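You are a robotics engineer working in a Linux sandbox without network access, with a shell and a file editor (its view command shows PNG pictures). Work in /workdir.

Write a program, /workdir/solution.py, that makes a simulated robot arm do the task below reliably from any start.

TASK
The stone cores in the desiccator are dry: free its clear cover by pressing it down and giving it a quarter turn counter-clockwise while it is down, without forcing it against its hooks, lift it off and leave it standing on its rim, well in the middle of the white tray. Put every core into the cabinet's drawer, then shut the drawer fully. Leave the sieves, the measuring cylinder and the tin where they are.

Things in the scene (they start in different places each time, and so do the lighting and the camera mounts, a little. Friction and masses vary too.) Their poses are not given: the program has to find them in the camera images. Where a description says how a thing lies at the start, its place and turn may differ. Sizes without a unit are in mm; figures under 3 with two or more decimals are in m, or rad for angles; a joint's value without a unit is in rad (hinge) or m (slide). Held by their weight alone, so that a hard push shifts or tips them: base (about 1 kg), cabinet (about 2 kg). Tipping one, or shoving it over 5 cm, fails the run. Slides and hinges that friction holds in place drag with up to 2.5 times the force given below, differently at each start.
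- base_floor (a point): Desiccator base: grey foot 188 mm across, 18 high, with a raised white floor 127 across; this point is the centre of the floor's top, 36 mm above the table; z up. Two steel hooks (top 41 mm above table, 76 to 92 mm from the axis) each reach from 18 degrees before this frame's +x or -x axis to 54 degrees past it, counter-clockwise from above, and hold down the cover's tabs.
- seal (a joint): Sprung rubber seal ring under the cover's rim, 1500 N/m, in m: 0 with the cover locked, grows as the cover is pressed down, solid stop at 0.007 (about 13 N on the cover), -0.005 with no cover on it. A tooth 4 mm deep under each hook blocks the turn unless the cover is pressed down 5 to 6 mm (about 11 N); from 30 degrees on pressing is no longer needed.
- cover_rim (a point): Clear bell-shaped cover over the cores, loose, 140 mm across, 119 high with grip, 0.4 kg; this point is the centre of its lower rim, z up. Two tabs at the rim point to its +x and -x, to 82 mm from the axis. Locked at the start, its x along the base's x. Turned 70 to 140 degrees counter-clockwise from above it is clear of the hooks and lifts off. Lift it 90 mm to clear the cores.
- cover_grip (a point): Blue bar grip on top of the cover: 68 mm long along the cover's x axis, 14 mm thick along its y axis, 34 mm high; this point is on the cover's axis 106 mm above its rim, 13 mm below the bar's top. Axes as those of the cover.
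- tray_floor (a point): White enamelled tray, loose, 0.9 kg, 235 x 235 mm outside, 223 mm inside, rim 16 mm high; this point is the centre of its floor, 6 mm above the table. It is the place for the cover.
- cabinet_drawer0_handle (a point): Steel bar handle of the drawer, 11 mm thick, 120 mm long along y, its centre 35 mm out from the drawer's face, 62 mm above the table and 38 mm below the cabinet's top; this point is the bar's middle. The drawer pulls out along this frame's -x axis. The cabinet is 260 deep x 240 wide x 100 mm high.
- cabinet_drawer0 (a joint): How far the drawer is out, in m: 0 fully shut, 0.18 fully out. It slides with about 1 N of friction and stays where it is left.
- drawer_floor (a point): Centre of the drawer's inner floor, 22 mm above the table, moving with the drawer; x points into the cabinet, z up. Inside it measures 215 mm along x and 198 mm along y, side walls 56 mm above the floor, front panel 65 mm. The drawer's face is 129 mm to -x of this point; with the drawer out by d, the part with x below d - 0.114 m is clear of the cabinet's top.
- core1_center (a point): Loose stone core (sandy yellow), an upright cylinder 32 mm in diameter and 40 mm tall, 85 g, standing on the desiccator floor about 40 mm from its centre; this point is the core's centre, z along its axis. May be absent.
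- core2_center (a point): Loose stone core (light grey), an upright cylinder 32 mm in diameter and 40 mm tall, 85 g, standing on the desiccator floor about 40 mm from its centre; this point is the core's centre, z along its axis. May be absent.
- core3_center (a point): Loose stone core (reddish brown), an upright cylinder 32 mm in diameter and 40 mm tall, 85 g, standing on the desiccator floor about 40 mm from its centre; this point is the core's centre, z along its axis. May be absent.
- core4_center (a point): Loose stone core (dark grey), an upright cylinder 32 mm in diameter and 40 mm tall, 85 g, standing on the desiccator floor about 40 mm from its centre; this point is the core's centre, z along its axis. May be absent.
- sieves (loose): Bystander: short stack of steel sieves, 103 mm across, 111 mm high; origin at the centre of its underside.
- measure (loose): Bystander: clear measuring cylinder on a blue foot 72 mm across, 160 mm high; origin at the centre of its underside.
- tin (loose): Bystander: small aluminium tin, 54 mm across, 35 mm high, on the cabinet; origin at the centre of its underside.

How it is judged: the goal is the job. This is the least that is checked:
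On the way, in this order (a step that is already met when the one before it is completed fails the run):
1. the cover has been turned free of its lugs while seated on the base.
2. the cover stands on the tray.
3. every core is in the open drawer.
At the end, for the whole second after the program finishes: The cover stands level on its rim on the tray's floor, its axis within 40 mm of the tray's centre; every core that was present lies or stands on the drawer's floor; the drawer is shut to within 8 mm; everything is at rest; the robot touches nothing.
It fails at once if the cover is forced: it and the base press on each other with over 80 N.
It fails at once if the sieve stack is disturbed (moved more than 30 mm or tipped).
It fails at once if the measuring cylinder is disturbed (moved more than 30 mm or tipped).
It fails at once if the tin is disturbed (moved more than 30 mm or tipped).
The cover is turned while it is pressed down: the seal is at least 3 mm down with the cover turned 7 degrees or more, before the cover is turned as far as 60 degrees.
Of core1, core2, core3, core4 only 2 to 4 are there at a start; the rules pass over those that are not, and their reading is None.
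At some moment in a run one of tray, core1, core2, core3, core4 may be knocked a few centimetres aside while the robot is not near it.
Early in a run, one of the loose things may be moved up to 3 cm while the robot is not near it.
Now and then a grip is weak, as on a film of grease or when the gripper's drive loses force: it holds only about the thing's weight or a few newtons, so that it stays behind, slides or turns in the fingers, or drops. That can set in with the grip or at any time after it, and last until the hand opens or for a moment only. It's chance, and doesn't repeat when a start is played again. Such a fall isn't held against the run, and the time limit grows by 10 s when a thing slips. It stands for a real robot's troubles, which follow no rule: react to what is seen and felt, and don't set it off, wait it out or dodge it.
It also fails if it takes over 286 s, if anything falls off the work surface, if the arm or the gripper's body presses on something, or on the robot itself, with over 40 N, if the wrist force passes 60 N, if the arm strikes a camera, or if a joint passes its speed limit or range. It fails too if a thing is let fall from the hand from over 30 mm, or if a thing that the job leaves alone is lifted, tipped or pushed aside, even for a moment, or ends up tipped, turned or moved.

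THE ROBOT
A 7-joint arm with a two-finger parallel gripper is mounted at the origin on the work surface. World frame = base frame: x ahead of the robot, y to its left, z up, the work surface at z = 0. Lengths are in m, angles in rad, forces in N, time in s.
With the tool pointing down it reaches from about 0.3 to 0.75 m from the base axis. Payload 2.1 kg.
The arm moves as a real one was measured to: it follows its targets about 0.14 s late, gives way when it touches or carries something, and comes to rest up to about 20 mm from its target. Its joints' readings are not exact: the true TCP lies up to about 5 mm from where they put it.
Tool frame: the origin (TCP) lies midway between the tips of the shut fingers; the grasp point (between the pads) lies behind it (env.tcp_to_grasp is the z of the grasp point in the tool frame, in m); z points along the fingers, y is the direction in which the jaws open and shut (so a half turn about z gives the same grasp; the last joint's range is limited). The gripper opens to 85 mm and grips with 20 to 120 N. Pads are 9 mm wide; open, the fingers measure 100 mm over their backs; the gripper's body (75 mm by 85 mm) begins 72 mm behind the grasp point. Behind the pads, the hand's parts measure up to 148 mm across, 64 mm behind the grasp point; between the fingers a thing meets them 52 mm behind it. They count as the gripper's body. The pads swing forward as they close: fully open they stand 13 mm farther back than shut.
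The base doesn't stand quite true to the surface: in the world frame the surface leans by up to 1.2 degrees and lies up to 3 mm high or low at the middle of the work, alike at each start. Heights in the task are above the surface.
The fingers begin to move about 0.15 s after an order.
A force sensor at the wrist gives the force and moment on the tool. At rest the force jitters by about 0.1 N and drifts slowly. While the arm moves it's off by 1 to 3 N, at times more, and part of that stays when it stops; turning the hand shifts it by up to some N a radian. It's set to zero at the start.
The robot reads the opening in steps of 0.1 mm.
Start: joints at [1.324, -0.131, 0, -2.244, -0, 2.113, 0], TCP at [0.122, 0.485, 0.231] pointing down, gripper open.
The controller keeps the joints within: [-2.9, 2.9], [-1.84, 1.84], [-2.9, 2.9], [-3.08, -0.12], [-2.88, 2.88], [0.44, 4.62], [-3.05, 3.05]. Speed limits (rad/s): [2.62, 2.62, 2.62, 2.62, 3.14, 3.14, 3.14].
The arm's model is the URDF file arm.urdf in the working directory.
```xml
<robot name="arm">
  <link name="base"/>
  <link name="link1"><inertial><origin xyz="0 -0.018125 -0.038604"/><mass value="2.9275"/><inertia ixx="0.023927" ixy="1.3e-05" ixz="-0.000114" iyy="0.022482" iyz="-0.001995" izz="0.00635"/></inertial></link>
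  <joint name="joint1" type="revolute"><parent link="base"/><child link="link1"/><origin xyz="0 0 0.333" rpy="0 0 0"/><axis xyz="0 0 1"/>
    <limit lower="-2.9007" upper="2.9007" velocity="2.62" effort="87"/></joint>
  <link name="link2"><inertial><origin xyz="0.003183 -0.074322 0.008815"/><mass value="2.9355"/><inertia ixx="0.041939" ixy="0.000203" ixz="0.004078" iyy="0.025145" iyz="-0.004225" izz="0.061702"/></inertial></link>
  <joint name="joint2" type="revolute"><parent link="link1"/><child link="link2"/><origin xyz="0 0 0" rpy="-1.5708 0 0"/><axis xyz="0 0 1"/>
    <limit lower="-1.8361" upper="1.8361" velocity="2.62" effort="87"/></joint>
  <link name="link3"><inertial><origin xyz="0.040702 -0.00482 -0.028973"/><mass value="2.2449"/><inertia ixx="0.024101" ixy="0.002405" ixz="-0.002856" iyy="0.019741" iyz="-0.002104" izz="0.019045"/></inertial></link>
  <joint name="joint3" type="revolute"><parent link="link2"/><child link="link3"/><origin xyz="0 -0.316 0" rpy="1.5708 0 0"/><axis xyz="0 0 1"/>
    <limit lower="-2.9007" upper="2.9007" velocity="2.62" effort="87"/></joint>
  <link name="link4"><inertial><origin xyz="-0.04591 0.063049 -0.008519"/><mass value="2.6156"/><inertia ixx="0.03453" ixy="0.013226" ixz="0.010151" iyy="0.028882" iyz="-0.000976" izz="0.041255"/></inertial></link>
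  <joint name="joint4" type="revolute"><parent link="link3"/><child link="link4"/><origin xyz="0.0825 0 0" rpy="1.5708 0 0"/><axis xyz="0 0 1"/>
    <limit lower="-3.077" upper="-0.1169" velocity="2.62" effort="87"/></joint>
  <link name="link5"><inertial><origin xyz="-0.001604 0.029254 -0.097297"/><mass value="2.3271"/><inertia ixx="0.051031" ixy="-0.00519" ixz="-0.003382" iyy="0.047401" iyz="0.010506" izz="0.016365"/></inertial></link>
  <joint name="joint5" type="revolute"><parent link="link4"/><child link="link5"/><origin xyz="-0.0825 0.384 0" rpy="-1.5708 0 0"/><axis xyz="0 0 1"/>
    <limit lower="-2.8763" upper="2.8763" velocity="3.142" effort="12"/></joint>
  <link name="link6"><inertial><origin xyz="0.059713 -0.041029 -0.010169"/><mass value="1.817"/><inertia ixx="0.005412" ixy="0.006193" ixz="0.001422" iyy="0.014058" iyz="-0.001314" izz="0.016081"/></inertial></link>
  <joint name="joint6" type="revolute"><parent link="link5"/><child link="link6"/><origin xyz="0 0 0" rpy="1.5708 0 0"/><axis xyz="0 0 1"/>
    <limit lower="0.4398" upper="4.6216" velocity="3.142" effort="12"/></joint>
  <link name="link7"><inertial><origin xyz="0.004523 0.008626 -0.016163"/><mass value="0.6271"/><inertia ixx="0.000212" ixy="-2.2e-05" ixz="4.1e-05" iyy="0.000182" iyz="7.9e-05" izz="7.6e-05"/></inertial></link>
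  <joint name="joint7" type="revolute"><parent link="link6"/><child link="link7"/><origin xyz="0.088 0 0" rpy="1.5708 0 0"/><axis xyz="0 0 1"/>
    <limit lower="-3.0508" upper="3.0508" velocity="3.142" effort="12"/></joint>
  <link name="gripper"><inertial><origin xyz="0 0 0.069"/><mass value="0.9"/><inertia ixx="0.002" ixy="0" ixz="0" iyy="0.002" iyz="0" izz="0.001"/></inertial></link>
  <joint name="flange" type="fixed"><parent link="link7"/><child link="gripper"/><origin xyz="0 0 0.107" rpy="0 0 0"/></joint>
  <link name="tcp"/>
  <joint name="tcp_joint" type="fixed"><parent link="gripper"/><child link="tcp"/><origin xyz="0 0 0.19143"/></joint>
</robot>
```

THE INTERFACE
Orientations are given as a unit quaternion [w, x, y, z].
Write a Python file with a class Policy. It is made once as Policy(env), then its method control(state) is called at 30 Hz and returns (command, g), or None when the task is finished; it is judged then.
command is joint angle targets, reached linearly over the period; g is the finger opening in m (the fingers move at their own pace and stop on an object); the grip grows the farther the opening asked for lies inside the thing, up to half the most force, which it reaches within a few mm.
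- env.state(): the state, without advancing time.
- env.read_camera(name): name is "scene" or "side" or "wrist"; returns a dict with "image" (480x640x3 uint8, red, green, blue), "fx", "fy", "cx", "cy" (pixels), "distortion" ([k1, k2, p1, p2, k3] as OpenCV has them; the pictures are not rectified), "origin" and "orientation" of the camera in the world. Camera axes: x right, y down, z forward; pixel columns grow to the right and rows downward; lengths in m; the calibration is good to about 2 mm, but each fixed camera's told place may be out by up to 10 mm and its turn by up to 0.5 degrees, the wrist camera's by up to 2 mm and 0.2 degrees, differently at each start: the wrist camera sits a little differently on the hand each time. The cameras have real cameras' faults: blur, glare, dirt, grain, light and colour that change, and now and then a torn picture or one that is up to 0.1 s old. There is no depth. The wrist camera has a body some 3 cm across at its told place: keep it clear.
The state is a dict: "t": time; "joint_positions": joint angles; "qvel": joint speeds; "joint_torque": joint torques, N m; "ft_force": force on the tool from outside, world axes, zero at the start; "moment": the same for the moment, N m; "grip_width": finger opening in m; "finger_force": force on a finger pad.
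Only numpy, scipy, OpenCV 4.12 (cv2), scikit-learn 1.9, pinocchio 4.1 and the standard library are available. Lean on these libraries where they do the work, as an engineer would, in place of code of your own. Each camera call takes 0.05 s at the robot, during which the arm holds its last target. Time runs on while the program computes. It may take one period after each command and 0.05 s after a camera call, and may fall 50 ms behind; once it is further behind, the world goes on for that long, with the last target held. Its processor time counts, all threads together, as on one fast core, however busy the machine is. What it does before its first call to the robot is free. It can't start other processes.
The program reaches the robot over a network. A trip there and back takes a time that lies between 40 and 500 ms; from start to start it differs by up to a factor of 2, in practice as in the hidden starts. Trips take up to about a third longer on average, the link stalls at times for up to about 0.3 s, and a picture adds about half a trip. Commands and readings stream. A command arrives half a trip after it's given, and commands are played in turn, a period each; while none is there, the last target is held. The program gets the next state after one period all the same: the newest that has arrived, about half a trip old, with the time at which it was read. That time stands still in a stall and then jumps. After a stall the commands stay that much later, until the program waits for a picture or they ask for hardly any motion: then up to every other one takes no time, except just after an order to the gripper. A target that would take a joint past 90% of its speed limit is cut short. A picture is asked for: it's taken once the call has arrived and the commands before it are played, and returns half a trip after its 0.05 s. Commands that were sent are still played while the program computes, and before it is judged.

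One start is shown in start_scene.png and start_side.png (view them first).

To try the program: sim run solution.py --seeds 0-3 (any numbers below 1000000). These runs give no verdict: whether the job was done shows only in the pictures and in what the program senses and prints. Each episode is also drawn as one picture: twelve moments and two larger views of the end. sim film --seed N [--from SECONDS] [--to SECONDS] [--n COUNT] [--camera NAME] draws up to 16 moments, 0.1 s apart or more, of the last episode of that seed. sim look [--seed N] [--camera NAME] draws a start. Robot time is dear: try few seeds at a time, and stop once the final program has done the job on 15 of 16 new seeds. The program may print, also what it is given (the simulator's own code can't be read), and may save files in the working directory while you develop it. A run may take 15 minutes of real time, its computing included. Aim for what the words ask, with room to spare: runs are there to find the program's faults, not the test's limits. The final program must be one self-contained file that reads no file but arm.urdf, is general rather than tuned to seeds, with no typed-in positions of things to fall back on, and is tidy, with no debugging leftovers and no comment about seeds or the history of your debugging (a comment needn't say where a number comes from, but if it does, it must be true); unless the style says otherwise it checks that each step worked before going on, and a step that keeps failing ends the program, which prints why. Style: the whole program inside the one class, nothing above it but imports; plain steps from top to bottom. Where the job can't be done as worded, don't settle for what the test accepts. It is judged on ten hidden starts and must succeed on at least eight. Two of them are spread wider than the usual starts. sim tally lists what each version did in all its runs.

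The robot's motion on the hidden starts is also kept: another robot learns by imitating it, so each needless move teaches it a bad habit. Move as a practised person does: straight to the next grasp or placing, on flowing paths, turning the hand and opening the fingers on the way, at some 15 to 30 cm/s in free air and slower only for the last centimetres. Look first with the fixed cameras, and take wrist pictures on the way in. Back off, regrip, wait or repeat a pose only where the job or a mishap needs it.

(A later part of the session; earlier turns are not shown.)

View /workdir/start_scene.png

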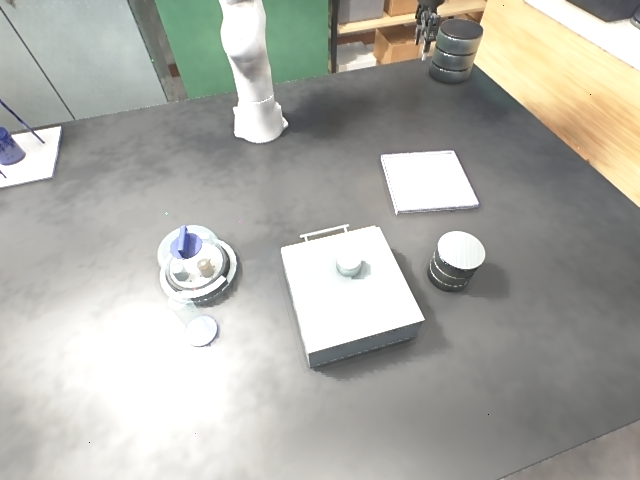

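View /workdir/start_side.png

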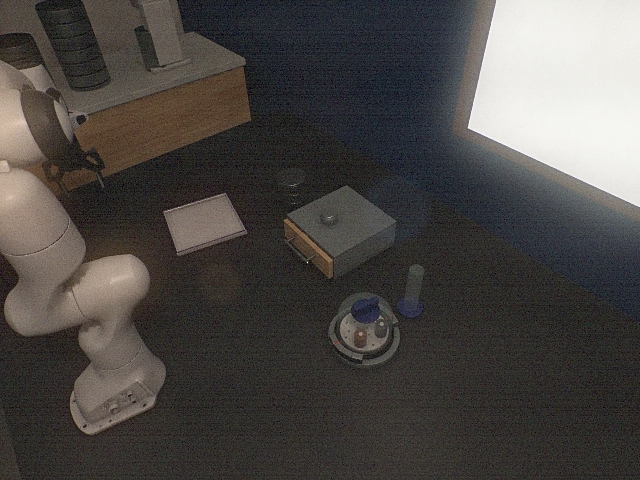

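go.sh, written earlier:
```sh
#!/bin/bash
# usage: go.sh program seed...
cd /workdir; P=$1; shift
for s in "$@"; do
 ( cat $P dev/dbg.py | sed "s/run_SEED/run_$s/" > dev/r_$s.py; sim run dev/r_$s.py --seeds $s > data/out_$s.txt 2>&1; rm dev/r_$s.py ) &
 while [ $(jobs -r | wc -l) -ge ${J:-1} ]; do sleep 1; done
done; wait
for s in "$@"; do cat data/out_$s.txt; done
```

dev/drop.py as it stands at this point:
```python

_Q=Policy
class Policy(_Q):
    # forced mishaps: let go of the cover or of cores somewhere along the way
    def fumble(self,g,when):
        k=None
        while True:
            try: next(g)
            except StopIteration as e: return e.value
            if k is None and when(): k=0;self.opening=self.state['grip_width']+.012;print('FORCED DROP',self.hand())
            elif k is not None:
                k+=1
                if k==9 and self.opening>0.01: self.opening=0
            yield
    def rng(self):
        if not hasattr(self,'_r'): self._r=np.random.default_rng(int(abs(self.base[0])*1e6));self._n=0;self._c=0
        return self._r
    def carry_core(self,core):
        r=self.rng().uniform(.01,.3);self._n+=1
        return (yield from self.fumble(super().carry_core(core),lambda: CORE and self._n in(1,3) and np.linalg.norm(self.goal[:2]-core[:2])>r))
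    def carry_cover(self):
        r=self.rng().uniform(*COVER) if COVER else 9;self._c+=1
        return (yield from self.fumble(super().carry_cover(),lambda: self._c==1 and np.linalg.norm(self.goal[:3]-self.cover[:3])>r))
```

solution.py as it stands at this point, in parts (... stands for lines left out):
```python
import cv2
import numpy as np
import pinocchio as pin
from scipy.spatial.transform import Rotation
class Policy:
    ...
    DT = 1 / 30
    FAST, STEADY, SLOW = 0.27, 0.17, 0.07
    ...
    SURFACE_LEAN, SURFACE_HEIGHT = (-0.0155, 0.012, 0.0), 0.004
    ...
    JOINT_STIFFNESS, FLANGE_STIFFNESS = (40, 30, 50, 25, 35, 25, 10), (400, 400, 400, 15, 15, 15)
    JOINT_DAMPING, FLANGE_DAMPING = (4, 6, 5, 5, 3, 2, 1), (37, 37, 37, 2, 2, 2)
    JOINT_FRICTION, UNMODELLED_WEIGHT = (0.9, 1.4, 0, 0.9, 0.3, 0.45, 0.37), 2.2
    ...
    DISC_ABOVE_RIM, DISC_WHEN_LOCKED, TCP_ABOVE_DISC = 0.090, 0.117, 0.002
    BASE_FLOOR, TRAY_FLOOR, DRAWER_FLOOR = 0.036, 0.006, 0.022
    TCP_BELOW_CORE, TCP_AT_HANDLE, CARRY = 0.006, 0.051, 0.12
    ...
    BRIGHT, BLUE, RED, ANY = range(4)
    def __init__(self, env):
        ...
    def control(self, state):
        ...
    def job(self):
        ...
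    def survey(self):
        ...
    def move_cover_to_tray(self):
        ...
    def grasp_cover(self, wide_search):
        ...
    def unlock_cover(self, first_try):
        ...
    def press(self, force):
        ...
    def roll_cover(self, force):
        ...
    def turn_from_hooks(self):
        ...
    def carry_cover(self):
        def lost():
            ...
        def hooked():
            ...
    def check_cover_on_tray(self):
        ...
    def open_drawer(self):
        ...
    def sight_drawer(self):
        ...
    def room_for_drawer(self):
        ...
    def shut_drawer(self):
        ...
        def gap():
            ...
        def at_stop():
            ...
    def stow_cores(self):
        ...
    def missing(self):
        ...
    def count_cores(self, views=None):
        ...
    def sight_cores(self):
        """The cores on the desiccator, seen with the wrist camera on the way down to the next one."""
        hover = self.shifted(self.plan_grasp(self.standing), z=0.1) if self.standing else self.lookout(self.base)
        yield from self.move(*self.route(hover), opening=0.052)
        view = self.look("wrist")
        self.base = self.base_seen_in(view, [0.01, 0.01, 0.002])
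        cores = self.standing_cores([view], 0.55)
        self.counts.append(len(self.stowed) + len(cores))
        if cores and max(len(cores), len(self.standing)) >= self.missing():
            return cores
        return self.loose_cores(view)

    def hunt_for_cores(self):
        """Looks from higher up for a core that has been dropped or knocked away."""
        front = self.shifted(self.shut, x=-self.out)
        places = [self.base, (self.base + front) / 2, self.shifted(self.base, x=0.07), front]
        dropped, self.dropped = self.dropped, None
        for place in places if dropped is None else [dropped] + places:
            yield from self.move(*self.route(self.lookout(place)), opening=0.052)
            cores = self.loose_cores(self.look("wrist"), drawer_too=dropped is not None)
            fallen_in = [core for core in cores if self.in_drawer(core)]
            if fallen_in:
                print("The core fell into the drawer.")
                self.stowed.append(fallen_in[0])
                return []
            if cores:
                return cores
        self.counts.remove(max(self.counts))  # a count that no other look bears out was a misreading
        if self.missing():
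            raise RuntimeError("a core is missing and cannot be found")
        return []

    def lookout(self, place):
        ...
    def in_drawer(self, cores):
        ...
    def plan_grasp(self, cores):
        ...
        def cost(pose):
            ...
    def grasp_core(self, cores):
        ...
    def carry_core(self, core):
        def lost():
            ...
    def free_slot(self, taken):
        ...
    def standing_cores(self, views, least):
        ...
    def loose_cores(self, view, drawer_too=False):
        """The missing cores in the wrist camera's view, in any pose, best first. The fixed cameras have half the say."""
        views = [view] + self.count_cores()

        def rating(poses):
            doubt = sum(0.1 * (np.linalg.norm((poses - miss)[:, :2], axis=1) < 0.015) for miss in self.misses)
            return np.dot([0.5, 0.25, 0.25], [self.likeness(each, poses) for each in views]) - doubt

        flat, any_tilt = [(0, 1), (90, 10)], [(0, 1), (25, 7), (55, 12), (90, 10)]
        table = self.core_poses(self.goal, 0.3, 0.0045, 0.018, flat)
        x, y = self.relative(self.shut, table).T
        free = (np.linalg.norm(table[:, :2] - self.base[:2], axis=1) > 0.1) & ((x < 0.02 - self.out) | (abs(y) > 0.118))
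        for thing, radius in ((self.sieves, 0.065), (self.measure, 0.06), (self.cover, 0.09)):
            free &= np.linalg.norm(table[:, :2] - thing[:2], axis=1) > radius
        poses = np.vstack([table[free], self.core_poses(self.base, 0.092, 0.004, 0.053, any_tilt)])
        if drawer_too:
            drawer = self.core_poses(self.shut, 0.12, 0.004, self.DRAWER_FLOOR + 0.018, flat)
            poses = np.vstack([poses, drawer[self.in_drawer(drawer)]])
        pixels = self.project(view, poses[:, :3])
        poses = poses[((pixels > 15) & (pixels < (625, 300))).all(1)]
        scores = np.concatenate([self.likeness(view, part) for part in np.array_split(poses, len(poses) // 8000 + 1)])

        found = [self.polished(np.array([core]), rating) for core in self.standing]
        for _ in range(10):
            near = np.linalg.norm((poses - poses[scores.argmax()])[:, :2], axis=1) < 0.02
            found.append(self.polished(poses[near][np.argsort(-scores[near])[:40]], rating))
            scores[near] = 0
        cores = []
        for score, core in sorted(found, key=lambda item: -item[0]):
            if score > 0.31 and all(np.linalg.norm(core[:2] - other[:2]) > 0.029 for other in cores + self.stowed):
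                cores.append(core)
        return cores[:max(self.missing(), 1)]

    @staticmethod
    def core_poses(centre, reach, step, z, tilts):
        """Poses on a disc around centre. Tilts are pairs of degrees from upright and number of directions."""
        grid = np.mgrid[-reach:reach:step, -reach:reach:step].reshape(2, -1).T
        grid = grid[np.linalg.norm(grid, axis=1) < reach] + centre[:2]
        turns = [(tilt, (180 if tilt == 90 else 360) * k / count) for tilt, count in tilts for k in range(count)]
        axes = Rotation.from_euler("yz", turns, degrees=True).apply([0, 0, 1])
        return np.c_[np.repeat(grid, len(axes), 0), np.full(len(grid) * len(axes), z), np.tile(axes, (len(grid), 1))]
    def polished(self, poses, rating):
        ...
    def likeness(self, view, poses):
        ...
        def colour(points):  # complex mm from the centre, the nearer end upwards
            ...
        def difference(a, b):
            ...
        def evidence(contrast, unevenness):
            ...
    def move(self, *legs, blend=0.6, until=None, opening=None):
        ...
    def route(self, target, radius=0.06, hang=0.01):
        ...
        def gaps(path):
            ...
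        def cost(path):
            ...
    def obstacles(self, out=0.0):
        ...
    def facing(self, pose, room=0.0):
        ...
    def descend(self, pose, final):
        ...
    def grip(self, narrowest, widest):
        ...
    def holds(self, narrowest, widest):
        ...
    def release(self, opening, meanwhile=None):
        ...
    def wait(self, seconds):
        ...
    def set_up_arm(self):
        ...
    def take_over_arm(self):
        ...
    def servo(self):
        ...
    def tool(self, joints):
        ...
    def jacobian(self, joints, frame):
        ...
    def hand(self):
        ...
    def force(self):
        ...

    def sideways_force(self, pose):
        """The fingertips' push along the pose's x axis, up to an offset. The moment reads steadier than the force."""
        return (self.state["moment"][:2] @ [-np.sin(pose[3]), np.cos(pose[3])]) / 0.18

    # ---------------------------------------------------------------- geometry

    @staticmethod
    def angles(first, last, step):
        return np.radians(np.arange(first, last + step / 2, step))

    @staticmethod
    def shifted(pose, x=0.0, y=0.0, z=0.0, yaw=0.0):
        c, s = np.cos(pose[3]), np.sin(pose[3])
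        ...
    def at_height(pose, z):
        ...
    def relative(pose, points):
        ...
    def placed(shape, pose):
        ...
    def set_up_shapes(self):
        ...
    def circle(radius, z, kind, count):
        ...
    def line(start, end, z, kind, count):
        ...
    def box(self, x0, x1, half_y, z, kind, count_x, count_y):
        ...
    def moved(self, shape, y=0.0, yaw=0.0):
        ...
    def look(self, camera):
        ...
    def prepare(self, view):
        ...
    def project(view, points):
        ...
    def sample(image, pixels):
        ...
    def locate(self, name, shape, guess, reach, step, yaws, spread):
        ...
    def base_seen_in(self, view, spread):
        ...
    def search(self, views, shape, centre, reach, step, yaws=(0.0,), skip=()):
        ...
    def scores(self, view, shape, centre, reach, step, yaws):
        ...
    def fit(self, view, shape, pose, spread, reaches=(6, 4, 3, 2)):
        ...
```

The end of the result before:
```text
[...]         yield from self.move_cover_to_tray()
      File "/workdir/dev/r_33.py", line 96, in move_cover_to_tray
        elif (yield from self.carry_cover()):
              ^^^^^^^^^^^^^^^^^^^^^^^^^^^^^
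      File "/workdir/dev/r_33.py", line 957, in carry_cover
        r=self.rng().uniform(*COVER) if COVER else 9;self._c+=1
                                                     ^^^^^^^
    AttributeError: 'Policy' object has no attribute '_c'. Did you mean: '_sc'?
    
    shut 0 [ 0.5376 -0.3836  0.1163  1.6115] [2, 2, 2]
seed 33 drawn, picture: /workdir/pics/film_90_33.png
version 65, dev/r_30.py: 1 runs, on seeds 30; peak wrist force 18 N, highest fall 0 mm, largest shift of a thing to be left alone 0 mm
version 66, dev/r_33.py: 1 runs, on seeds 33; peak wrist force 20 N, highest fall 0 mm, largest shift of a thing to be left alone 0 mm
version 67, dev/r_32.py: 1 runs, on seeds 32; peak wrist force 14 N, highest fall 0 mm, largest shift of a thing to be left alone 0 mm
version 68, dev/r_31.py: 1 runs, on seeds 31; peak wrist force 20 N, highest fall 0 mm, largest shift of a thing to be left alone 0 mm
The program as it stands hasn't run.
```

```bash
cd /workdir && sed -i 's/^    def rng(self):/    _c=0;_n=0\n    def rng(self):/; s/;self._n=0;self._c=0$//' dev/drop.py; (cat solution.py; echo "CORE=1;COVER=None"; cat dev/drop.py) > dev/t.py; J=4 dev/go.sh dev/t.py 30 31 32 33 | grep -v -E "peaks|printed|1 run|standing"; sim tally | tail -5
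```

```text
seed 30: ran (55.72 s, 0.64 s of it while the program computed)
    2.7 cover [0.4871 0.2826 0.1156 0.1228] moved [-0.0129  0.0006 -0.0014  0.0356] score 0.61 1
    4.2 grip True 11.7 62 [ 1.   0.3 -0.3 -3.6] [-1.2  0.2  3.2]
    7.4 turned 41
    8.7 turned 91
    12.2 tray [ 0.4773 -0.282   0.0011  1.0806] moved [0.0073 0.006  0.0011 0.0334] score 0.65 1
    13.2 release 11.7 62 [ 0.4791 -0.2811  0.0965  1.6401] [ 1.8  0.9  4.2 -0.5] [-0.   0.6  2.9]
    15.7 handle [ 0.5984 -0.0681 -0.0005  0.0837] moved [-0.0038 -0.0039 -0.0005  0.0138] score 0.69 1
    out 0.0029 room 0.094
    17.4 grip True 6.7 60 [ 0.5  0.1 -0.5  1.6] [-0.5  0.1  2. ]
    18.6 release 6.7 60 [ 0.5148 -0.0748  0.0503  1.6521] [-0.9  0.3 -0.2 -2.4] [ 1.6 -1.3 -0.2]
    23.2 grip True 29.1 60 [ 0.4  0.3 -0.2  0.3] [-0.4 -0.4  5.9]
    The core slipped out of the fingers.
    26.3 grip True 29.1 59 [ 1.2 -0.4 -1.1  0.1] [ 0.4 -0.4 -0.5]
    29.8 release 29.1 59 [ 0.6281 -0.1106  0.0341  0.0851] [ 0.1  0.2 -0.9  1.5] [-0.1 -0.1 -0.8]
    34.5 grip True 29.2 59 [ 0.9  0.2 -1.1 -0.7] [-0.  -0.7  1.1]
    FORCED DROP [ 0.5587  0.006   0.1197 -0.0578]
    The core slipped out of the fingers.
    38.6 LOOSE [([0.592, -0.08, 0.04, 0.0, 0.0, 1.0], 88), ([0.454, 0.295, 0.057, 0.076, -0.098, 0.992], 19)]
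    The core fell into the drawer.
    42.9 grip True 29.2 60 [ 0.8 -0.2 -0.5 -0.5] [-0.4 -0.3  4.5]
    The core slipped out of the fingers.
    46.0 grip True 29.2 59 [ 1.3 -0.3 -1.3  0.5] [ 0.3 -0.  -0.9]
    49.2 release 29.2 59 [ 0.623  -0.0507  0.034   0.0862] [ 0.1  0.3 -1.   2.6] [-0.  -0.1 -0.6]
    Done: the cover is on the tray and 3 cores are in the shut drawer.
    shut [ 0.6013 -0.0678 -0.0005  0.0837] [ 0.5471 -0.0717  0.11    0.083 ] [2, 2, 1, 3, 3, 3, 3, 3, 3, 2, 3, 3, 3]
seed 30 drawn, picture: /workdir/pics/film_94_30.png
seed 31: ran (47.2 s, 1.27 s of it while the program computed)
    4.8 cover [ 0.5145 -0.3911  0.1164 -0.0284] moved [ 0.0025  0.0109 -0.0006 -0.0284] score 0.60 1
    6.3 grip True 11.5 61 [ 0.2 -1.8  0.2 -3.8] [-0.4  0.7  3.3]
    9.8 turned 43
    11.1 turned 88
    15.6 tray [0.5524 0.3613 0.0024 0.337 ] moved [ 0.0044 -0.0047  0.0024 -0.012 ] score 0.62 1
    16.6 release 11.5 62 [0.554  0.3602 0.0985 1.6443] [ 1.6 -1.2  4.2  3.7] [-0.5 -0.1  4.9]
    19.5 handle [ 0.5194 -0.0217  0.0001  0.0443] moved [ 0.0013  0.0065  0.0001 -0.0255] score 0.69 1
    out 0.0089 room 1.035
    21.2 grip True 6.7 60 [ 1.   0.3 -0.7 -3.7] [-0.6  0.7  2.9]
    22.8 release 6.7 60 [ 0.3938 -0.0268  0.0511  1.6111] [ 0.3  0.5 -0.1 -4.1] [ 2.4 -0.  -0.8]
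    27.4 grip True 28.9 59 [1.9 0.1 0.4 0.3] [-0.2 -0.2 -0.9]
    FORCED DROP [ 0.5343 -0.3878  0.124   0.0457]
    The core slipped out of the fingers.
    30.7 LOOSE [([0.495, -0.425, 0.056, -0.038, -0.002, 0.999], 93), ([0.479, -0.369, 0.058, -0.075, -0.016, 0.997], 90), ([0.471, -0.194, 0.018, -0.031, 1.0, 0.0], 64)]
    33.6 grip True 28.9 59 [ 1.  -0.4 -0.3  1.6] [-0.3  0.1 -0.4]
    36.9 release 28.9 62 [0.5305 0.0233 0.036  0.0377] [-1.  -0.6 -0.3 -6.7] [-6.1  2.5 18.3]
    40.3 LOOSE [([0.48, -0.369, 0.056, -0.067, -0.017, 0.998], 77), ([0.444, -0.431, 0.053, -0.596, 0.773, -0.218], 56)]
    42.2 grip True 28.9 59 [1.6 0.2 0.2 0.3] [-0.2 -0.3 -0.6]
    FORCED DROP [ 0.4807 -0.3387  0.1226  0.0461]
    The core slipped out of the fingers.
    Traceback (most recent call last):
      File "/workdir/dev/r_31.py", line 991, in control
        try: r=super().control(st)
               ~~~~~~~~~~~~~~~^^^^
      File "/workdir/dev/r_31.py", line 44, in control
        next(self.steps)
        ~~~~^^^^^^^^^^^^
      File "/workdir/dev/r_31.py", line 59, in job
        yield from self.stow_cores()
      File "/workdir/dev/r_31.py", line 322, in stow_cores
        cores = yield from self.hunt_for_cores()
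                ^^^^^^^^^^^^^^^^^^^^^^^^^^^^^^^^
      File "/workdir/dev/r_31.py", line 363, in hunt_for_cores
        cores = self.loose_cores(self.look("wrist"), drawer_too=dropped is not None)
      File "/workdir/dev/r_31.py", line 989, in loose_cores
        r=super().loose_cores(v,**k); print('%.1f LOOSE'%s.state['t'],[(c.round(3).tolist(),int(100*s.likeness(v,np.array([c,c]))[0])) for c in r]); return r
      File "/workdir/dev/r_31.py", line 493, in loose_cores
    TypeError: 'NoneType' object is not iterable
    
    shut [ 0.5284 -0.0213  0.0001  0.0443] [ 0.5129 -0.1083  0.2409  0.0472] [2, 2, 2, 3, 3, 3, 2, 2, 2, 2, 1]
seed 31 drawn, picture: /workdir/pics/film_93_31.png
seed 32: ran (30.56 s, 0.53 s of it while the program computed)
    4.2 cover [ 0.4335 -0.2455  0.1166 -0.2109] moved [-0.0005  0.0005 -0.0004  0.0509] score 0.62 1
    5.7 grip True 11.7 61 [ 1.4  0.  -1.   0.1] [-1.3  0.6  3.9]
    8.9 turned 37
    10.2 turned 89
    14.2 tray [0.4185 0.413  0.003  0.9934] moved [ 0.0025 -0.013   0.003   0.0335] score 0.61 1
    15.4 release 12.3 57 [0.4195 0.4139 0.0913 1.5795] [0.9 0.9 4.8 8.7] [ 1.  -2.7  3. ]
    18.1 handle [ 0.5024  0.0697 -0.0002  0.0512] moved [-0.0036 -0.0083 -0.0002  0.0512] score 0.65 1
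    out 0.0069 room 1.035
    19.8 grip True 6.7 60 [ 1.1  0.2 -0.9 -0.8] [-0.7  0.6  3.2]
    21.4 release 6.7 60 [0.3722 0.066  0.0506 1.6211] [-2.3  3.  -0.2 -1. ] [ 1.3  2.  -0.5]
    25.6 grip True 29.1 59 [ 1.4  0.5 -1.1 -4.2] [-0.4 -0.  -1.1]
    FORCED DROP [ 0.4587 -0.2163  0.1117  0.0513]
    The core slipped out of the fingers.
    Traceback (most recent call last):
      File "/workdir/dev/r_32.py", line 991, in control
        try: r=super().control(st)
               ~~~~~~~~~~~~~~~^^^^
      File "/workdir/dev/r_32.py", line 44, in control
        next(self.steps)
        ~~~~^^^^^^^^^^^^
      File "/workdir/dev/r_32.py", line 59, in job
        yield from self.stow_cores()
      File "/workdir/dev/r_32.py", line 322, in stow_cores
        cores = yield from self.hunt_for_cores()
                ^^^^^^^^^^^^^^^^^^^^^^^^^^^^^^^^
      File "/workdir/dev/r_32.py", line 363, in hunt_for_cores
        cores = self.loose_cores(self.look("wrist"), drawer_too=dropped is not None)
      File "/workdir/dev/r_32.py", line 989, in loose_cores
        r=super().loose_cores(v,**k); print('%.1f LOOSE'%s.state['t'],[(c.round(3).tolist(),int(100*s.likeness(v,np.array([c,c]))[0])) for c in r]); return r
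      File "/workdir/dev/r_32.py", line 493, in loose_cores
    TypeError: 'NoneType' object is not iterable
    
    shut [ 0.5092  0.07   -0.0002  0.0512] [ 0.4958 -0.0066  0.2391  0.046 ] [2, 2, 2, 2, 2, 1, 0]
seed 32 drawn, picture: /workdir/pics/film_96_32.png
seed 33: ran (46.33 s, 0.94 s of it while the program computed)
    4.7 cover [ 0.5365 -0.3795  0.1151 -0.2882] moved [ 0.0005  0.0045 -0.0019 -0.0264] score 0.66 1
    6.2 grip True 11.5 61 [ 0.9 -0.7 -0.1 -2.1] [-0.3  2.   2.7]
    9.5 turned 38
    10.8 turned 86
    15.0 tray [0.5183 0.3419 0.0019 0.4223] moved [ 0.0003 -0.0121  0.0019 -0.014 ] score 0.48 1
    16.0 release 11.5 62 [0.5199 0.342  0.0973 1.5078] [1.6 0.1 4.  6.8] [-1.  -0.3  2.6]
    18.4 handle [ 0.5741  0.0811 -0.0015 -0.0755] moved [ 0.0019  0.0049 -0.0015 -0.0057] score 0.65 1
    out 0.0052 room 0.126
    20.1 grip True 6.8 60 [ 0.5  0.1 -0.8 -0.6] [-0.8  0.1  2.1]
    21.6 release 6.8 60 [0.4599 0.0898 0.0492 1.495 ] [-1.2  0.1 -0.3 -0.3] [ 1.9 -0.6 -0.7]
    26.3 grip True 29.1 60 [ 1.3  0.3 -0.2 -0.9] [-0.7  0.7  5.4]
    FORCED DROP [ 0.5167 -0.2715  0.1184 -0.0735]
    The core slipped out of the fingers.
    29.6 LOOSE [([0.437, -0.189, 0.018, 0.999, 0.032, 0.0], 73), ([0.51, -0.413, 0.055, -0.071, -0.009, 0.997], 7)]
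    32.5 grip True 27.7 59 [ 1.4 -0.2 -1.9 -3.6] [ 0.5 -0.4 -0.5]
    35.8 release 27.7 59 [ 0.596   0.1237  0.0316 -0.0758] [ 0.5 -0.9  0.6 -0.3] [ 0.2  0.2 -0.2]
    41.0 grip True 29.1 60 [ 0.5 -0.7 -0.3  3.1] [-0.   0.1  2.2]
    FORCED DROP [ 0.5198 -0.2685  0.1162 -0.0702]
    The core slipped out of the fingers.
    Traceback (most recent call last):
      File "/workdir/dev/r_33.py", line 991, in control
        try: r=super().control(st)
               ~~~~~~~~~~~~~~~^^^^
      File "/workdir/dev/r_33.py", line 44, in control
        next(self.steps)
        ~~~~^^^^^^^^^^^^
      File "/workdir/dev/r_33.py", line 59, in job
        yield from self.stow_cores()
      File "/workdir/dev/r_33.py", line 322, in stow_cores
        cores = yield from self.hunt_for_cores()
                ^^^^^^^^^^^^^^^^^^^^^^^^^^^^^^^^
      File "/workdir/dev/r_33.py", line 363, in hunt_for_cores
        cores = self.loose_cores(self.look("wrist"), drawer_too=dropped is not None)
      File "/workdir/dev/r_33.py", line 989, in loose_cores
        r=super().loose_cores(v,**k); print('%.1f LOOSE'%s.state['t'],[(c.round(3).tolist(),int(100*s.likeness(v,np.array([c,c]))[0])) for c in r]); return r
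      File "/workdir/dev/r_33.py", line 493, in loose_cores
    TypeError: 'NoneType' object is not iterable
    
    shut [ 0.5792  0.0807 -0.0015 -0.0755] [ 0.5655 -0.0534  0.2409 -0.0824] [2, 2, 2, 2, 2, 2, 1, 2, 2, 1]
seed 33 drawn, picture: /workdir/pics/film_95_33.png
version 69, dev/r_32.py: 1 runs, on seeds 32; peak wrist force 15 N, highest fall 68 mm, largest shift of a thing to be left alone 0 mm
version 70, dev/r_33.py: 1 runs, on seeds 33; peak wrist force 20 N, highest fall 88 mm, largest shift of a thing to be left alone 0 mm
version 71, dev/r_31.py: 1 runs, on seeds 31; peak wrist force 20 N, highest fall 63 mm, largest shift of a thing to be left alone 0 mm
version 72, dev/r_30.py: 1 runs, on seeds 30; peak wrist force 18 N, highest fall 55 mm, largest shift of a thing to be left alone 0 mm
The program as it stands hasn't run.
```

```bash
cd /workdir && python - <<'E'
s=open('solution.py').read()
def rep(a,b):
    global s
    assert s.count(a)==1,(a,s.count(a)); s=s.replace(a,b)
rep('''        return self.loose_cores(view)
''','''        return [core for score, core in self.loose_cores(view) if score > 0.39]
''')
a=s.index("        dropped, self.dropped = self.dropped, None"); b=s.index("        self.counts.remove(")
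s=s[:a]+'''        dropped, self.dropped, faint = self.dropped, None, []
        for place in places if dropped is None else [dropped] + places:
            yield from self.move(*self.route(self.lookout(place)), opening=0.052)
            found = self.loose_cores(self.look("wrist"), drawer_too=dropped is not None)
            faint += found
            cores = [core for score, core in found if score > 0.39]
            if cores:
                break
        cores = cores or [core for score, core in sorted(faint, key=lambda item: -item[0])[:1]]
        if cores and self.in_drawer(cores[0]):
            print("The core has fallen into the drawer.")
            self.stowed.append(cores[0])
            return None
        if cores:
            return cores
'''+s[b:]
rep('''            raise RuntimeError("a core is missing and cannot be found")
        return []
''','''            raise RuntimeError("a core is missing and cannot be found")
''')
a=s.index("        found = [self.polished(np.array([core])"); b=s.index("    @staticmethod\n    def core_poses")
s=s[:a]+'''        found = []
        for _ in range(10):
            near = np.linalg.norm((poses - poses[scores.argmax()])[:, :2], axis=1) < 0.02
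            found.append(self.polished(poses[near][np.argsort(-scores[near])[:40]], rating))
            scores[near] = 0
        found += [self.polished(np.array([core]), rating) for core in self.standing]
        kept = []
        for score, core in sorted(found, key=lambda item: -item[0]):
            others = self.stowed + [other for _, other in kept]
            if score > 0.3 and all(np.linalg.norm(core[:2] - other[:2]) > 0.029 for other in others):
                kept.append((score, core))

        def clear_stray(score, core):
            return score > 0.44 and all(np.linalg.norm((core - other)[:2]) > 0.015 for other in self.standing)

        return sorted(kept[:max(self.missing(), 1)], key=lambda item: not clear_stray(*item))

'''+s[b:]
rep('''"""The missing cores in the wrist camera's view, in any pose, best first. The fixed cameras have half the say."""''','''"""Rated poses of the missing cores in the wrist camera's view, strays first. The fixed cameras have half the say."""''')
open('solution.py','w').write(s)
d=open('dev/dbg.py').read()
d=d.replace("for c in r]); return r\n    def loose","for c in r])\n        return r\n    def loose")
d=d.replace("[(c.round(3).tolist(),int(100*s.likeness(v,np.array([c,c]))[0])) for c in r]","[(c.round(3).tolist(),int(100*k),int(100*s.likeness(v,np.array([c,c]))[0])) for k,c in r]")
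open('dev/dbg.py','w').write(d)
E
(cat solution.py; echo "CORE=1;COVER=None"; cat dev/drop.py) > dev/t.py; J=3 dev/go.sh dev/t.py 31 32 34 | grep -v -E "peaks|printed|1 run|standing| tray | handle |turned"; (cat solution.py; echo "CORE=0;COVER=(.04,.55)"; cat dev/drop.py) > dev/t.py; J=4 dev/go.sh dev/t.py 35 36 37 38 | grep -v -E "peaks|printed|1 run|standing"; sim tally | tail -8
```

```text
seed 31: ran (54.78 s, 0.78 s of it while the program computed)
    4.8 cover [ 0.5145 -0.3911  0.1164 -0.03  ] moved [ 0.0025  0.0109 -0.0006 -0.03  ] score 0.60 1
    6.3 grip True 11.5 61 [ 0.3 -1.8  0.2 -3.8] [-0.2  0.4  2.6]
    16.5 release 11.5 62 [0.5538 0.3599 0.0985 1.6441] [ 1.3 -1.4  4.2  3.5] [0.2 0.8 1.6]
    out 0.0089 room 1.035
    21.1 grip True 6.7 60 [ 1.   0.2 -0.7 -3.9] [-0.6  0.6  3.2]
    22.7 release 6.7 60 [ 0.3939 -0.0266  0.0509  1.6113] [ 0.4  0.6 -0.1 -4.1] [ 2.2  0.1 -1. ]
    27.4 grip True 28.9 59 [ 0.8 -1.1  0.4 -1.5] [-0.7 -0.  -1.2]
    FORCED DROP [ 0.4743 -0.2062  0.1189  0.0452]
    The core slipped out of the fingers.
    31.4 LOOSE [([0.471, -0.094, 0.04, -0.011, 1.0, 0.0], 44, 58), ([0.48, -0.369, 0.056, -0.01, -0.017, 1.0], 38, 20), ([0.495, -0.425, 0.057, -0.014, -0.057, 0.998], 35, 0)]
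    The core has fallen into the drawer.
    35.6 grip True 28.9 59 [  0.6  -0.9  -0.1 -10.7] [-0.  -0.1 -0.8]
    38.8 release 28.7 60 [0.5312 0.0246 0.0405 0.041 ] [-0.3  0.6  3.1 -3.6] [-2.1  1.3  6.6]
    43.4 grip True 29.1 59 [ 1.4 -0.1  0.1  2.8] [ 0.1 -0.3 -0.6]
    FORCED DROP [ 0.4842 -0.1059  0.1211  0.0456]
    The core slipped out of the fingers.
    47.7 LOOSE [([0.491, -0.011, 0.04, 0.0, 0.0, 1.0], 50, 76)]
    The core has fallen into the drawer.
    shut [ 0.5283 -0.0211 -0.      0.0446] [ 0.4801 -0.0227  0.1108  0.0448] [2, 2, 2, 3, 3, 3, 2, 3, 3, 3, 2]
seed 31 drawn, picture: /workdir/pics/film_97_31.png
seed 32: ran (51.12 s, 1.56 s of it while the program computed)
    4.2 cover [ 0.4335 -0.2455  0.1166 -0.2109] moved [-0.0005  0.0005 -0.0004  0.0509] score 0.62 1
    5.7 grip True 11.7 61 [ 1.4  0.  -1.   0.1] [-1.3  0.6  3.9]
    15.1 release 11.7 61 [0.4202 0.4134 0.098  1.5781] [1.6 0.3 4.8 7.3] [ 1.2 -2.1  1.2]
    out 0.0080 room 1.035
    19.6 grip True 6.7 60 [ 0.5  0.1 -0.8 -1.6] [-0.8  0.4  3.1]
    21.1 release 6.7 60 [0.3748 0.067  0.0508 1.5891] [-2.4 -0.2 -0.1 -2.6] [ 1.3 -0.2 -0.3]
    25.3 grip True 29.1 59 [ 1.2  0.5 -1.  -3.7] [ 0.7  0.1 -0.6]
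    FORCED DROP [ 0.4561 -0.1835  0.1229  0.0227]
    The core slipped out of the fingers.
    28.7 LOOSE [([0.422, -0.116, 0.018, 0.552, 0.834, 0.0], 61, 69), ([0.386, 0.106, 0.018, 0.1, 0.995, 0.0], 36, 66)]
    31.6 grip True 37.1 60 [ 1.5 -0.2 -1.7 -3.8] [ 0.1 -0.1 -0.9]
    34.5 release 37.1 60 [0.516  0.1145 0.0318 0.0252] [ 0.8 -0.6  0.8  4.3] [-0.7 -0.8  1.6]
    37.8 LOOSE [([0.366, -0.254, 0.058, -0.436, 0.022, 0.899], 84, 89)]
    40.3 grip True 28.8 58 [ 0.5  0.1 -2.3  0. ] [-1.3  0.9  4.6]
    FORCED DROP [ 0.4001 -0.1335  0.118  -0.0209]
    The core slipped out of the fingers.
    44.6 LOOSE [([0.484, 0.032, 0.04, 0.954, 0.298, 0.0], 57, 68)]
    The core has fallen into the drawer.
    shut [ 0.5122  0.07   -0.      0.0209] [0.4557 0.068  0.1107 0.0269] [2, 2, 2, 2, 2, 1, 0, 1, 1, 1, 1]
seed 32 drawn, picture: /workdir/pics/film_98_32.png
seed 34: ran (55.13 s, 0.91 s of it while the program computed)
    2.2 cover [0.3967 0.339  0.1167 0.2038] moved [-0.0013  0.003  -0.0003  0.0292] score 0.65 1
    3.8 grip True 11.7 61 [ 0.3  1.1 -0.8  0.5] [-2.3 -0.3  4.2]
    13.5 release 11.7 61 [ 0.5365 -0.3835  0.0971  1.6409] [ 1.2 -0.7  4.8  0.3] [ 0.6 -0.4  0.5]
    out 0.0021 room 1.035
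    18.0 grip True 6.6 60 [  0.4   0.4  -1.  -12. ] [-0.7  0.   1.8]
    19.6 release 6.6 60 [ 0.4375 -0.0826  0.0526  1.6237] [-0.9  1.1 -0.4 -5. ] [ 1.8 -0.5 -0.6]
    24.3 grip True 29.1 60 [ 0.5  0.1 -0.4  7.7] [ 0.2 -0.4  3.8]
    FORCED DROP [0.458  0.1261 0.1207 0.0616]
    The core slipped out of the fingers.
    28.2 LOOSE [([0.493, 0.112, 0.018, 0.183, 0.983, 0.0], 61, 71), ([0.384, 0.299, 0.058, -0.035, -0.013, 0.999], 39, 3)]
    31.2 grip True 37.0 60 [  1.1  -1.3   0.1 -12.6] [-1.  -0.2  3.2]
    34.0 release 37.0 62 [ 0.5772 -0.1198  0.0332  0.0609] [-3.4  0.7  2.2  3. ] [-4.3  1.7 17.2]
    39.0 grip True 29.1 60 [ 1.1 -0.1 -1.1  0.7] [ 0.  -0.1  3.7]
    FORCED DROP [0.3885 0.2895 0.1187 0.0604]
    The core slipped out of the fingers.
    42.2 LOOSE [([0.414, 0.206, 0.018, 0.0, 0.0, 1.0], 74, 91)]
    45.0 grip True 29.3 59 [  1.6  -0.8  -1.  -15.1] [-0.5 -0.2 -1.2]
    48.1 release 29.3 59 [ 0.5311 -0.0932  0.0342  0.0625] [ 0.5  0.2 -0.8  4.5] [ 0.   0.  -1.2]
    shut [ 0.5731 -0.0759  0.0021  0.058 ] [ 0.5214 -0.0785  0.1125  0.0579] [2, 2, 2, 2, 2, 2, 1, 2, 2, 1, 2]
seed 34 drawn, picture: /workdir/pics/film_99_34.png
seed 35: ran (34.23 s, 0.11 s of it while the program computed)
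    4.6 cover [ 0.5234 -0.3811  0.1159  0.5364] moved [ 0.0054  0.0089 -0.0011  0.0128] score 0.68 1
    6.2 grip True 11.5 61 [ 0.2 -0.9 -0.3 -2.2] [-1.6  3.3  3.4]
    9.4 turned 41
    10.7 turned 91
    FORCED DROP [ 0.4451  0.0852  0.1741 -1.2419]
    The cover did not reach the tray; fetching it again.
    14.3 release 0.0 0 [ 0.4101  0.3065  0.1577 -1.4618] [ 0.9 -3.1  2.9  7. ] [-0.9  1.3 -0.9]
    16.2 cover [ 0.3292  0.3643  0.088  -1.1599] moved [-0.0809  0.0578 -0.017   0.3019] score 0.30 3
    18.4 grip False 0.0 0 [ 0.4  0.4 -2.3  4.2] [ 0.  -0.1  0.1]
    The grip on the cover is poor; gripping again.
    18.4 release 0.0 0 [ 0.3296  0.3647  0.0877 -1.1557] [ 0.4  0.4 -2.3  4.2] [ 0.  -0.1  0.1]
    20.3 cover [ 0.3028  0.3761  0.0841 -1.1525] moved [-0.0264  0.0118 -0.0039  0.0074] score 0.35 2
    22.2 grip False 0.0 0 [-0.4  0.5 -1.9  7.3] [-0.1 -0.   0. ]
    The grip on the cover is poor; gripping again.
    22.2 release 0.0 0 [ 0.3024  0.3765  0.0842 -1.1452] [-0.4  0.5 -1.9  7.3] [-0.1 -0.   0. ]
    24.0 cover [ 0.3632  0.2865  0.0676 -2.4971] moved [ 0.0604 -0.0896 -0.0166 -1.3446] score 0.37 2
    26.9 grip False 0.0 0 [ 1.5 -0.2 -2.7 18.6] [ 0.  -0.1 -0.1]
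    The grip on the cover is poor; gripping again.
    26.9 release 0.0 0 [0.3646 0.2863 0.0668 0.6631] [ 1.5 -0.2 -2.7 18.6] [ 0.  -0.1 -0.1]
    28.7 cover [ 0.4516  0.1622  0.0667 -1.4118] moved [ 0.0885 -0.1243 -0.0009  1.0853] score 0.44 1
    30.3 grip False 45.0 4 [ 3.6  0.1 13.7 12.7] [ 0.3  0.2 -7. ]
    The grip on the cover is poor; gripping again.
    30.3 release 45.0 4 [0.4552 0.1623 0.0921 1.7425] [ 3.6  0.1 13.7 12.7] [ 0.3  0.2 -7. ]
    31.6 cover [ 0.4472  0.1682  0.0913 -1.4164] moved [-0.0045  0.006   0.0246 -0.0046] score 0.48 1
    32.6 grip False 45.0 2 [1.2 2.1 0.2 1.8] [-1.3 -0.3  3.8]
    The grip on the cover is poor; gripping again.
    32.6 release 45.0 2 [0.4484 0.1703 0.0939 1.7269] [1.2 2.1 0.2 1.8] [-1.3 -0.3  3.8]
    Stopped: the cover could not be brought to the tray
    shut 0 [0.4508 0.1717 0.0958 1.7262] [2, 2, 4]
seed 35 drawn, picture: /workdir/pics/film_102_35.png
seed 36: ran (51.08 s, 0.37 s of it while the program computed)
    2.4 cover [ 0.3621  0.2563  0.1162 -0.1119] moved [-0.0059 -0.0077 -0.0008  0.0626] score 0.61 1
    3.9 grip True 11.7 61 [ 1.4  0.1 -1.3 -1.5] [-2.  -0.   3.7]
    7.2 turned 46
    8.5 turned 91
    FORCED DROP [ 0.4011 -0.0609  0.1847  1.6053]
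    The cover did not reach the tray; fetching it again.
    11.6 release 0.0 0 [ 0.4245 -0.2748  0.167   1.583 ] [-0.6  1.4  2.7 -0.8] [ 3.1 -1.8 -0.5]
    13.3 cover [ 0.4286 -0.2118  0.0917  1.8206] moved [ 0.0042  0.0629 -0.0133  0.2376] score 0.61 1
    15.3 grip True 11.5 61 [ 1.3 -0.7 -2.2  1.4] [0.3 0.6 1.9]
    17.4 tray [ 0.4385 -0.4118  0.0011  0.0152] moved [-0.0015 -0.0038  0.0011  0.0152] score 0.79 1
    18.3 release 11.5 61 [ 0.4397 -0.4123  0.097   1.57  ] [ 1.2 -0.5  3.7 -0.8] [1.1 0.3 2.9]
    21.1 handle [ 0.568  -0.1048  0.0021  0.0363] moved [ 0.008  -0.0148  0.0021  0.0363] score 0.83 1
    out 0.0011 room 1.035
    23.0 grip True 6.6 60 [ 0.1  0.3 -1.1  4.4] [-0.7 -0.1  3.2]
    24.6 release 6.6 60 [ 0.4333 -0.1087  0.0527  1.6049] [-1.   1.  -0.4 -2.2] [ 0.8 -1.8  0.1]
    29.3 grip True 29.1 59 [ 0.1  0.8 -0.6  1.2] [ 0.4 -0.1  0.1]
    The core slipped out of the fingers.
    32.4 grip True 29.2 59 [ 0.9  0.5 -1.4  3.6] [-0.1  0.1 -1. ]
    35.8 release 29.2 59 [ 0.5743 -0.1484  0.0336  0.0405] [-1.5  1.2 -1.4  4.2] [-0.   0.4 -1.3]
    41.0 grip True 29.2 59 [ 1.2 -0.  -1.1 -1.8] [0.3 0.2 1.1]
    44.3 release 29.2 59 [ 0.5269 -0.121   0.0346  0.038 ] [ 0.4  0.3 -0.4  1.7] [-0.2 -0.1 -0.9]
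    Done: the cover is on the tray and 2 cores are in the shut drawer.
    shut [ 0.5692 -0.1048  0.0021  0.0363] [ 0.5156 -0.1059  0.1124  0.0367] [2, 2, 1, 2, 2, 2, 2, 2, 2, 2]
seed 36 drawn, picture: /workdir/pics/film_100_36.png
seed 37: ran (59.9 s, 0.34 s of it while the program computed)
    4.8 cover [ 0.4299 -0.4207  0.1155  0.2526] moved [-0.0041 -0.0007 -0.0015 -0.0092] score 0.71 1
    6.3 grip True 11.7 61 [ 0.8 -0.5 -0.7 -3.4] [-0.8  1.9  3.2]
    9.6 turned 49
    10.8 turned 91
    FORCED DROP [ 0.3702 -0.0514  0.1872 -1.384 ]
    The cover did not reach the tray; fetching it again.
    14.1 release 0.0 0 [ 0.4253  0.1654  0.1735 -1.504 ] [-0.  -2.7  3.2  4.9] [ 1.2  3.2 -0.2]
    15.6 cover [ 0.4504  0.0563  0.1025 -1.6305] moved [ 0.0251 -0.1091 -0.0025 -0.1265] score 0.40 1
    17.8 grip False 0.0 0 [ 0.2  0.4 -0.9  1.7] [-0.  0.  0.]
    The grip on the cover is poor; gripping again.
    17.8 release 0.0 0 [ 0.4506  0.0568  0.1037 -1.6288] [ 0.2  0.4 -0.9  1.7] [-0.  0.  0.]
    19.5 cover [ 0.3856  0.0233  0.0904 -1.8288] moved [-0.0648 -0.033  -0.0121 -0.1984] score 0.64 1
    21.5 grip True 13.5 50 [ 1.5  0.4 -1.8 -1.7] [-0.4  1.2  2.2]
    The cover did not reach the tray; fetching it again.
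    22.2 release 0.0 0 [ 0.3894  0.0233  0.1456 -1.8333] [ 2.3 -0.4  1.  -4.4] [1.  0.8 1.4]
    23.9 cover [ 0.3958  0.0191  0.0896 -1.8391] moved [ 0.0065 -0.0042 -0.0154 -0.0058] score 0.66 1
    25.7 grip True 11.8 60 [ 0.3  0.2 -2.4 -5.2] [-1.2  0.2  2.7]
    28.6 tray [0.5376 0.3729 0.0015 1.2107] moved [-0.0284 -0.0171  0.0015 -0.011 ] score 0.59 1
    29.8 release 11.8 60 [ 0.5391  0.3736  0.0952 -1.6344] [1.5 0.7 5.1 6.2] [ 2.1 -0.1  0.7]
    32.7 handle [ 0.4705 -0.0081 -0.0003 -0.0475] moved [-0.0057 -0.0063 -0.0003  0.0223] score 0.67 1
    out 0.0090 room 1.035
    34.5 grip True 6.8 60 [ 0.3 -0.7 -1.6 -3.8] [-0.9  0.1  3.1]
    36.0 release 6.8 60 [ 0.3433 -0.0027  0.0498 -1.6221] [-1.3 -0.6 -0.9 -3.8] [ 2.   0.3 -1.4]
    40.8 grip True 29.1 59 [ 0.8 -1.  -0.1  2.7] [ 0.5 -0.1 -1. ]
    44.4 release 29.1 59 [ 0.4867  0.0356  0.0353 -0.0557] [ 0.4 -0.6  0.3 -8.2] [-0.3  0.  -0.6]
    49.6 grip True 29.1 59 [ 0.7 -0.9 -0.4  0.6] [ 0.3 -0.3 -0.9]
    52.9 release 29.2 61 [ 0.4375  0.0068  0.0349 -0.0602] [  1.   -1.8  -0.3 -12.7] [-4.1  0.8 13. ]
    Done: the cover is on the tray and 2 cores are in the shut drawer.
    shut [ 0.4795 -0.0085 -0.0003 -0.0475] [ 0.4254 -0.0057  0.1109 -0.0417] [2, 2, 2, 2, 2, 2, 2, 2, 2]
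seed 37 drawn, picture: /workdir/pics/film_101_37.png
seed 38: ran (51.98 s, 0.57 s of it while the program computed)
    2.8 cover [0.4193 0.2309 0.1169 0.1819] moved [-0.0087  0.0029 -0.0001  0.0073] score 0.64 1
    4.3 grip True 11.7 62 [ 0.9  1.  -0.8 -2.2] [-2.1  1.6  3.7]
    7.5 turned 43
    8.8 turned 91
    FORCED DROP [ 0.4103 -0.1193  0.177   1.7581]
    12.5 tray [ 0.4155 -0.3117  0.0026  1.3463] moved [ 0.0175 -0.0057  0.0026  0.0373] score 0.59 1
    The cover did not reach the tray; fetching it again.
    12.5 release 0.0 0 [ 0.4001 -0.3092  0.1569  1.6384] [ 2.  -3.2  5.  -2.2] [ 0.6 -0.1 -0.1]
    14.1 cover [ 0.3885 -0.2963  0.0961  1.6025] moved [-0.0116  0.0129 -0.0089 -0.0359] score 0.66 1
    15.9 grip True 11.7 61 [ 1.   0.  -2.  -2.3] [0.4 0.7 1.7]
    17.4 tray [ 0.4156 -0.3118  0.003   1.3466] moved [ 0.0001 -0.0001  0.0004  0.0003] score 0.62 1
    18.4 release 11.7 62 [ 0.4162 -0.3126  0.096   1.638 ] [ 0.5 -0.8  2.5 -2.6] [ 0.8 -0.2  2. ]
    21.2 handle [ 0.5692 -0.0102  0.0019  0.0471] moved [ 0.0031  0.006   0.0019 -0.0227] score 0.73 1
    out 0.0020 room 1.035
    22.9 grip True 6.4 60 [ 0.6  0.4 -0.5  1.1] [-0.8 -0.1  3. ]
    24.5 release 6.4 60 [ 0.4355 -0.0153  0.0531  1.6158] [-0.9  1.1  0.2 -2.1] [ 1.8 -1.3 -0.5]
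    28.6 grip True 29.1 60 [ 0.9 -0.2 -0.6 18.1] [-0.1  0.   3.2]
    31.4 release 29.1 60 [ 0.5789 -0.0544  0.0359  0.0486] [0.7 0.4 0.9 1.5] [-0.3  0.3  0.8]
    35.9 grip True 29.1 59 [ 1.3 -0.  -1.1 -2.2] [-0.1 -0.1 -0.6]
    38.5 release 29.1 60 [ 0.529  -0.0269  0.0356  0.0508] [0.6 0.2 0.2 3.7] [-3.   1.2  9.7]
    42.6 grip True 29.1 59 [ 1.  -0.7 -1.3 -4.6] [ 0.2  0.2 -0.5]
    45.0 release 28.7 61 [0.5742 0.005  0.0403 0.0509] [-1.1 -0.1  2.6  3.7] [-0.8  0.4  6.7]
    Done: the cover is on the tray and 3 cores are in the shut drawer.
    shut [ 0.5712 -0.0101  0.0019  0.0471] [ 0.5178 -0.0116  0.1127  0.0469] [2, 2, 3, 3, 3, 1, 3, 3, 3, 3, 3]
seed 38 drawn, picture: /workdir/pics/film_103_38.png
version 73, dev/r_32.py: 1 runs, on seeds 32; peak wrist force 14 N, highest fall 73 mm, largest shift of a thing to be left alone 0 mm
version 74, dev/r_31.py: 1 runs, on seeds 31; peak wrist force 20 N, highest fall 54 mm, largest shift of a thing to be left alone 1 mm
version 75, dev/r_34.py: 1 runs, on seeds 34; peak wrist force 16 N, highest fall 85 mm, largest shift of a thing to be left alone 0 mm
version 76, dev/r_35.py: 1 runs, on seeds 35; peak wrist force 26 N, highest fall 47 mm, largest shift of a thing to be left alone 0 mm
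version 77, dev/r_38.py: 1 runs, on seeds 38; peak wrist force 16 N, highest fall 37 mm, largest shift of a thing to be left alone 0 mm
version 78, dev/r_36.py: 1 runs, on seeds 36; peak wrist force 16 N, highest fall 57 mm, largest shift of a thing to be left alone 0 mm
version 79, dev/r_37.py: 1 runs, on seeds 37; peak wrist force 18 N, highest fall 65 mm, largest shift of a thing to be left alone 0 mm
The program as it stands hasn't run.
```

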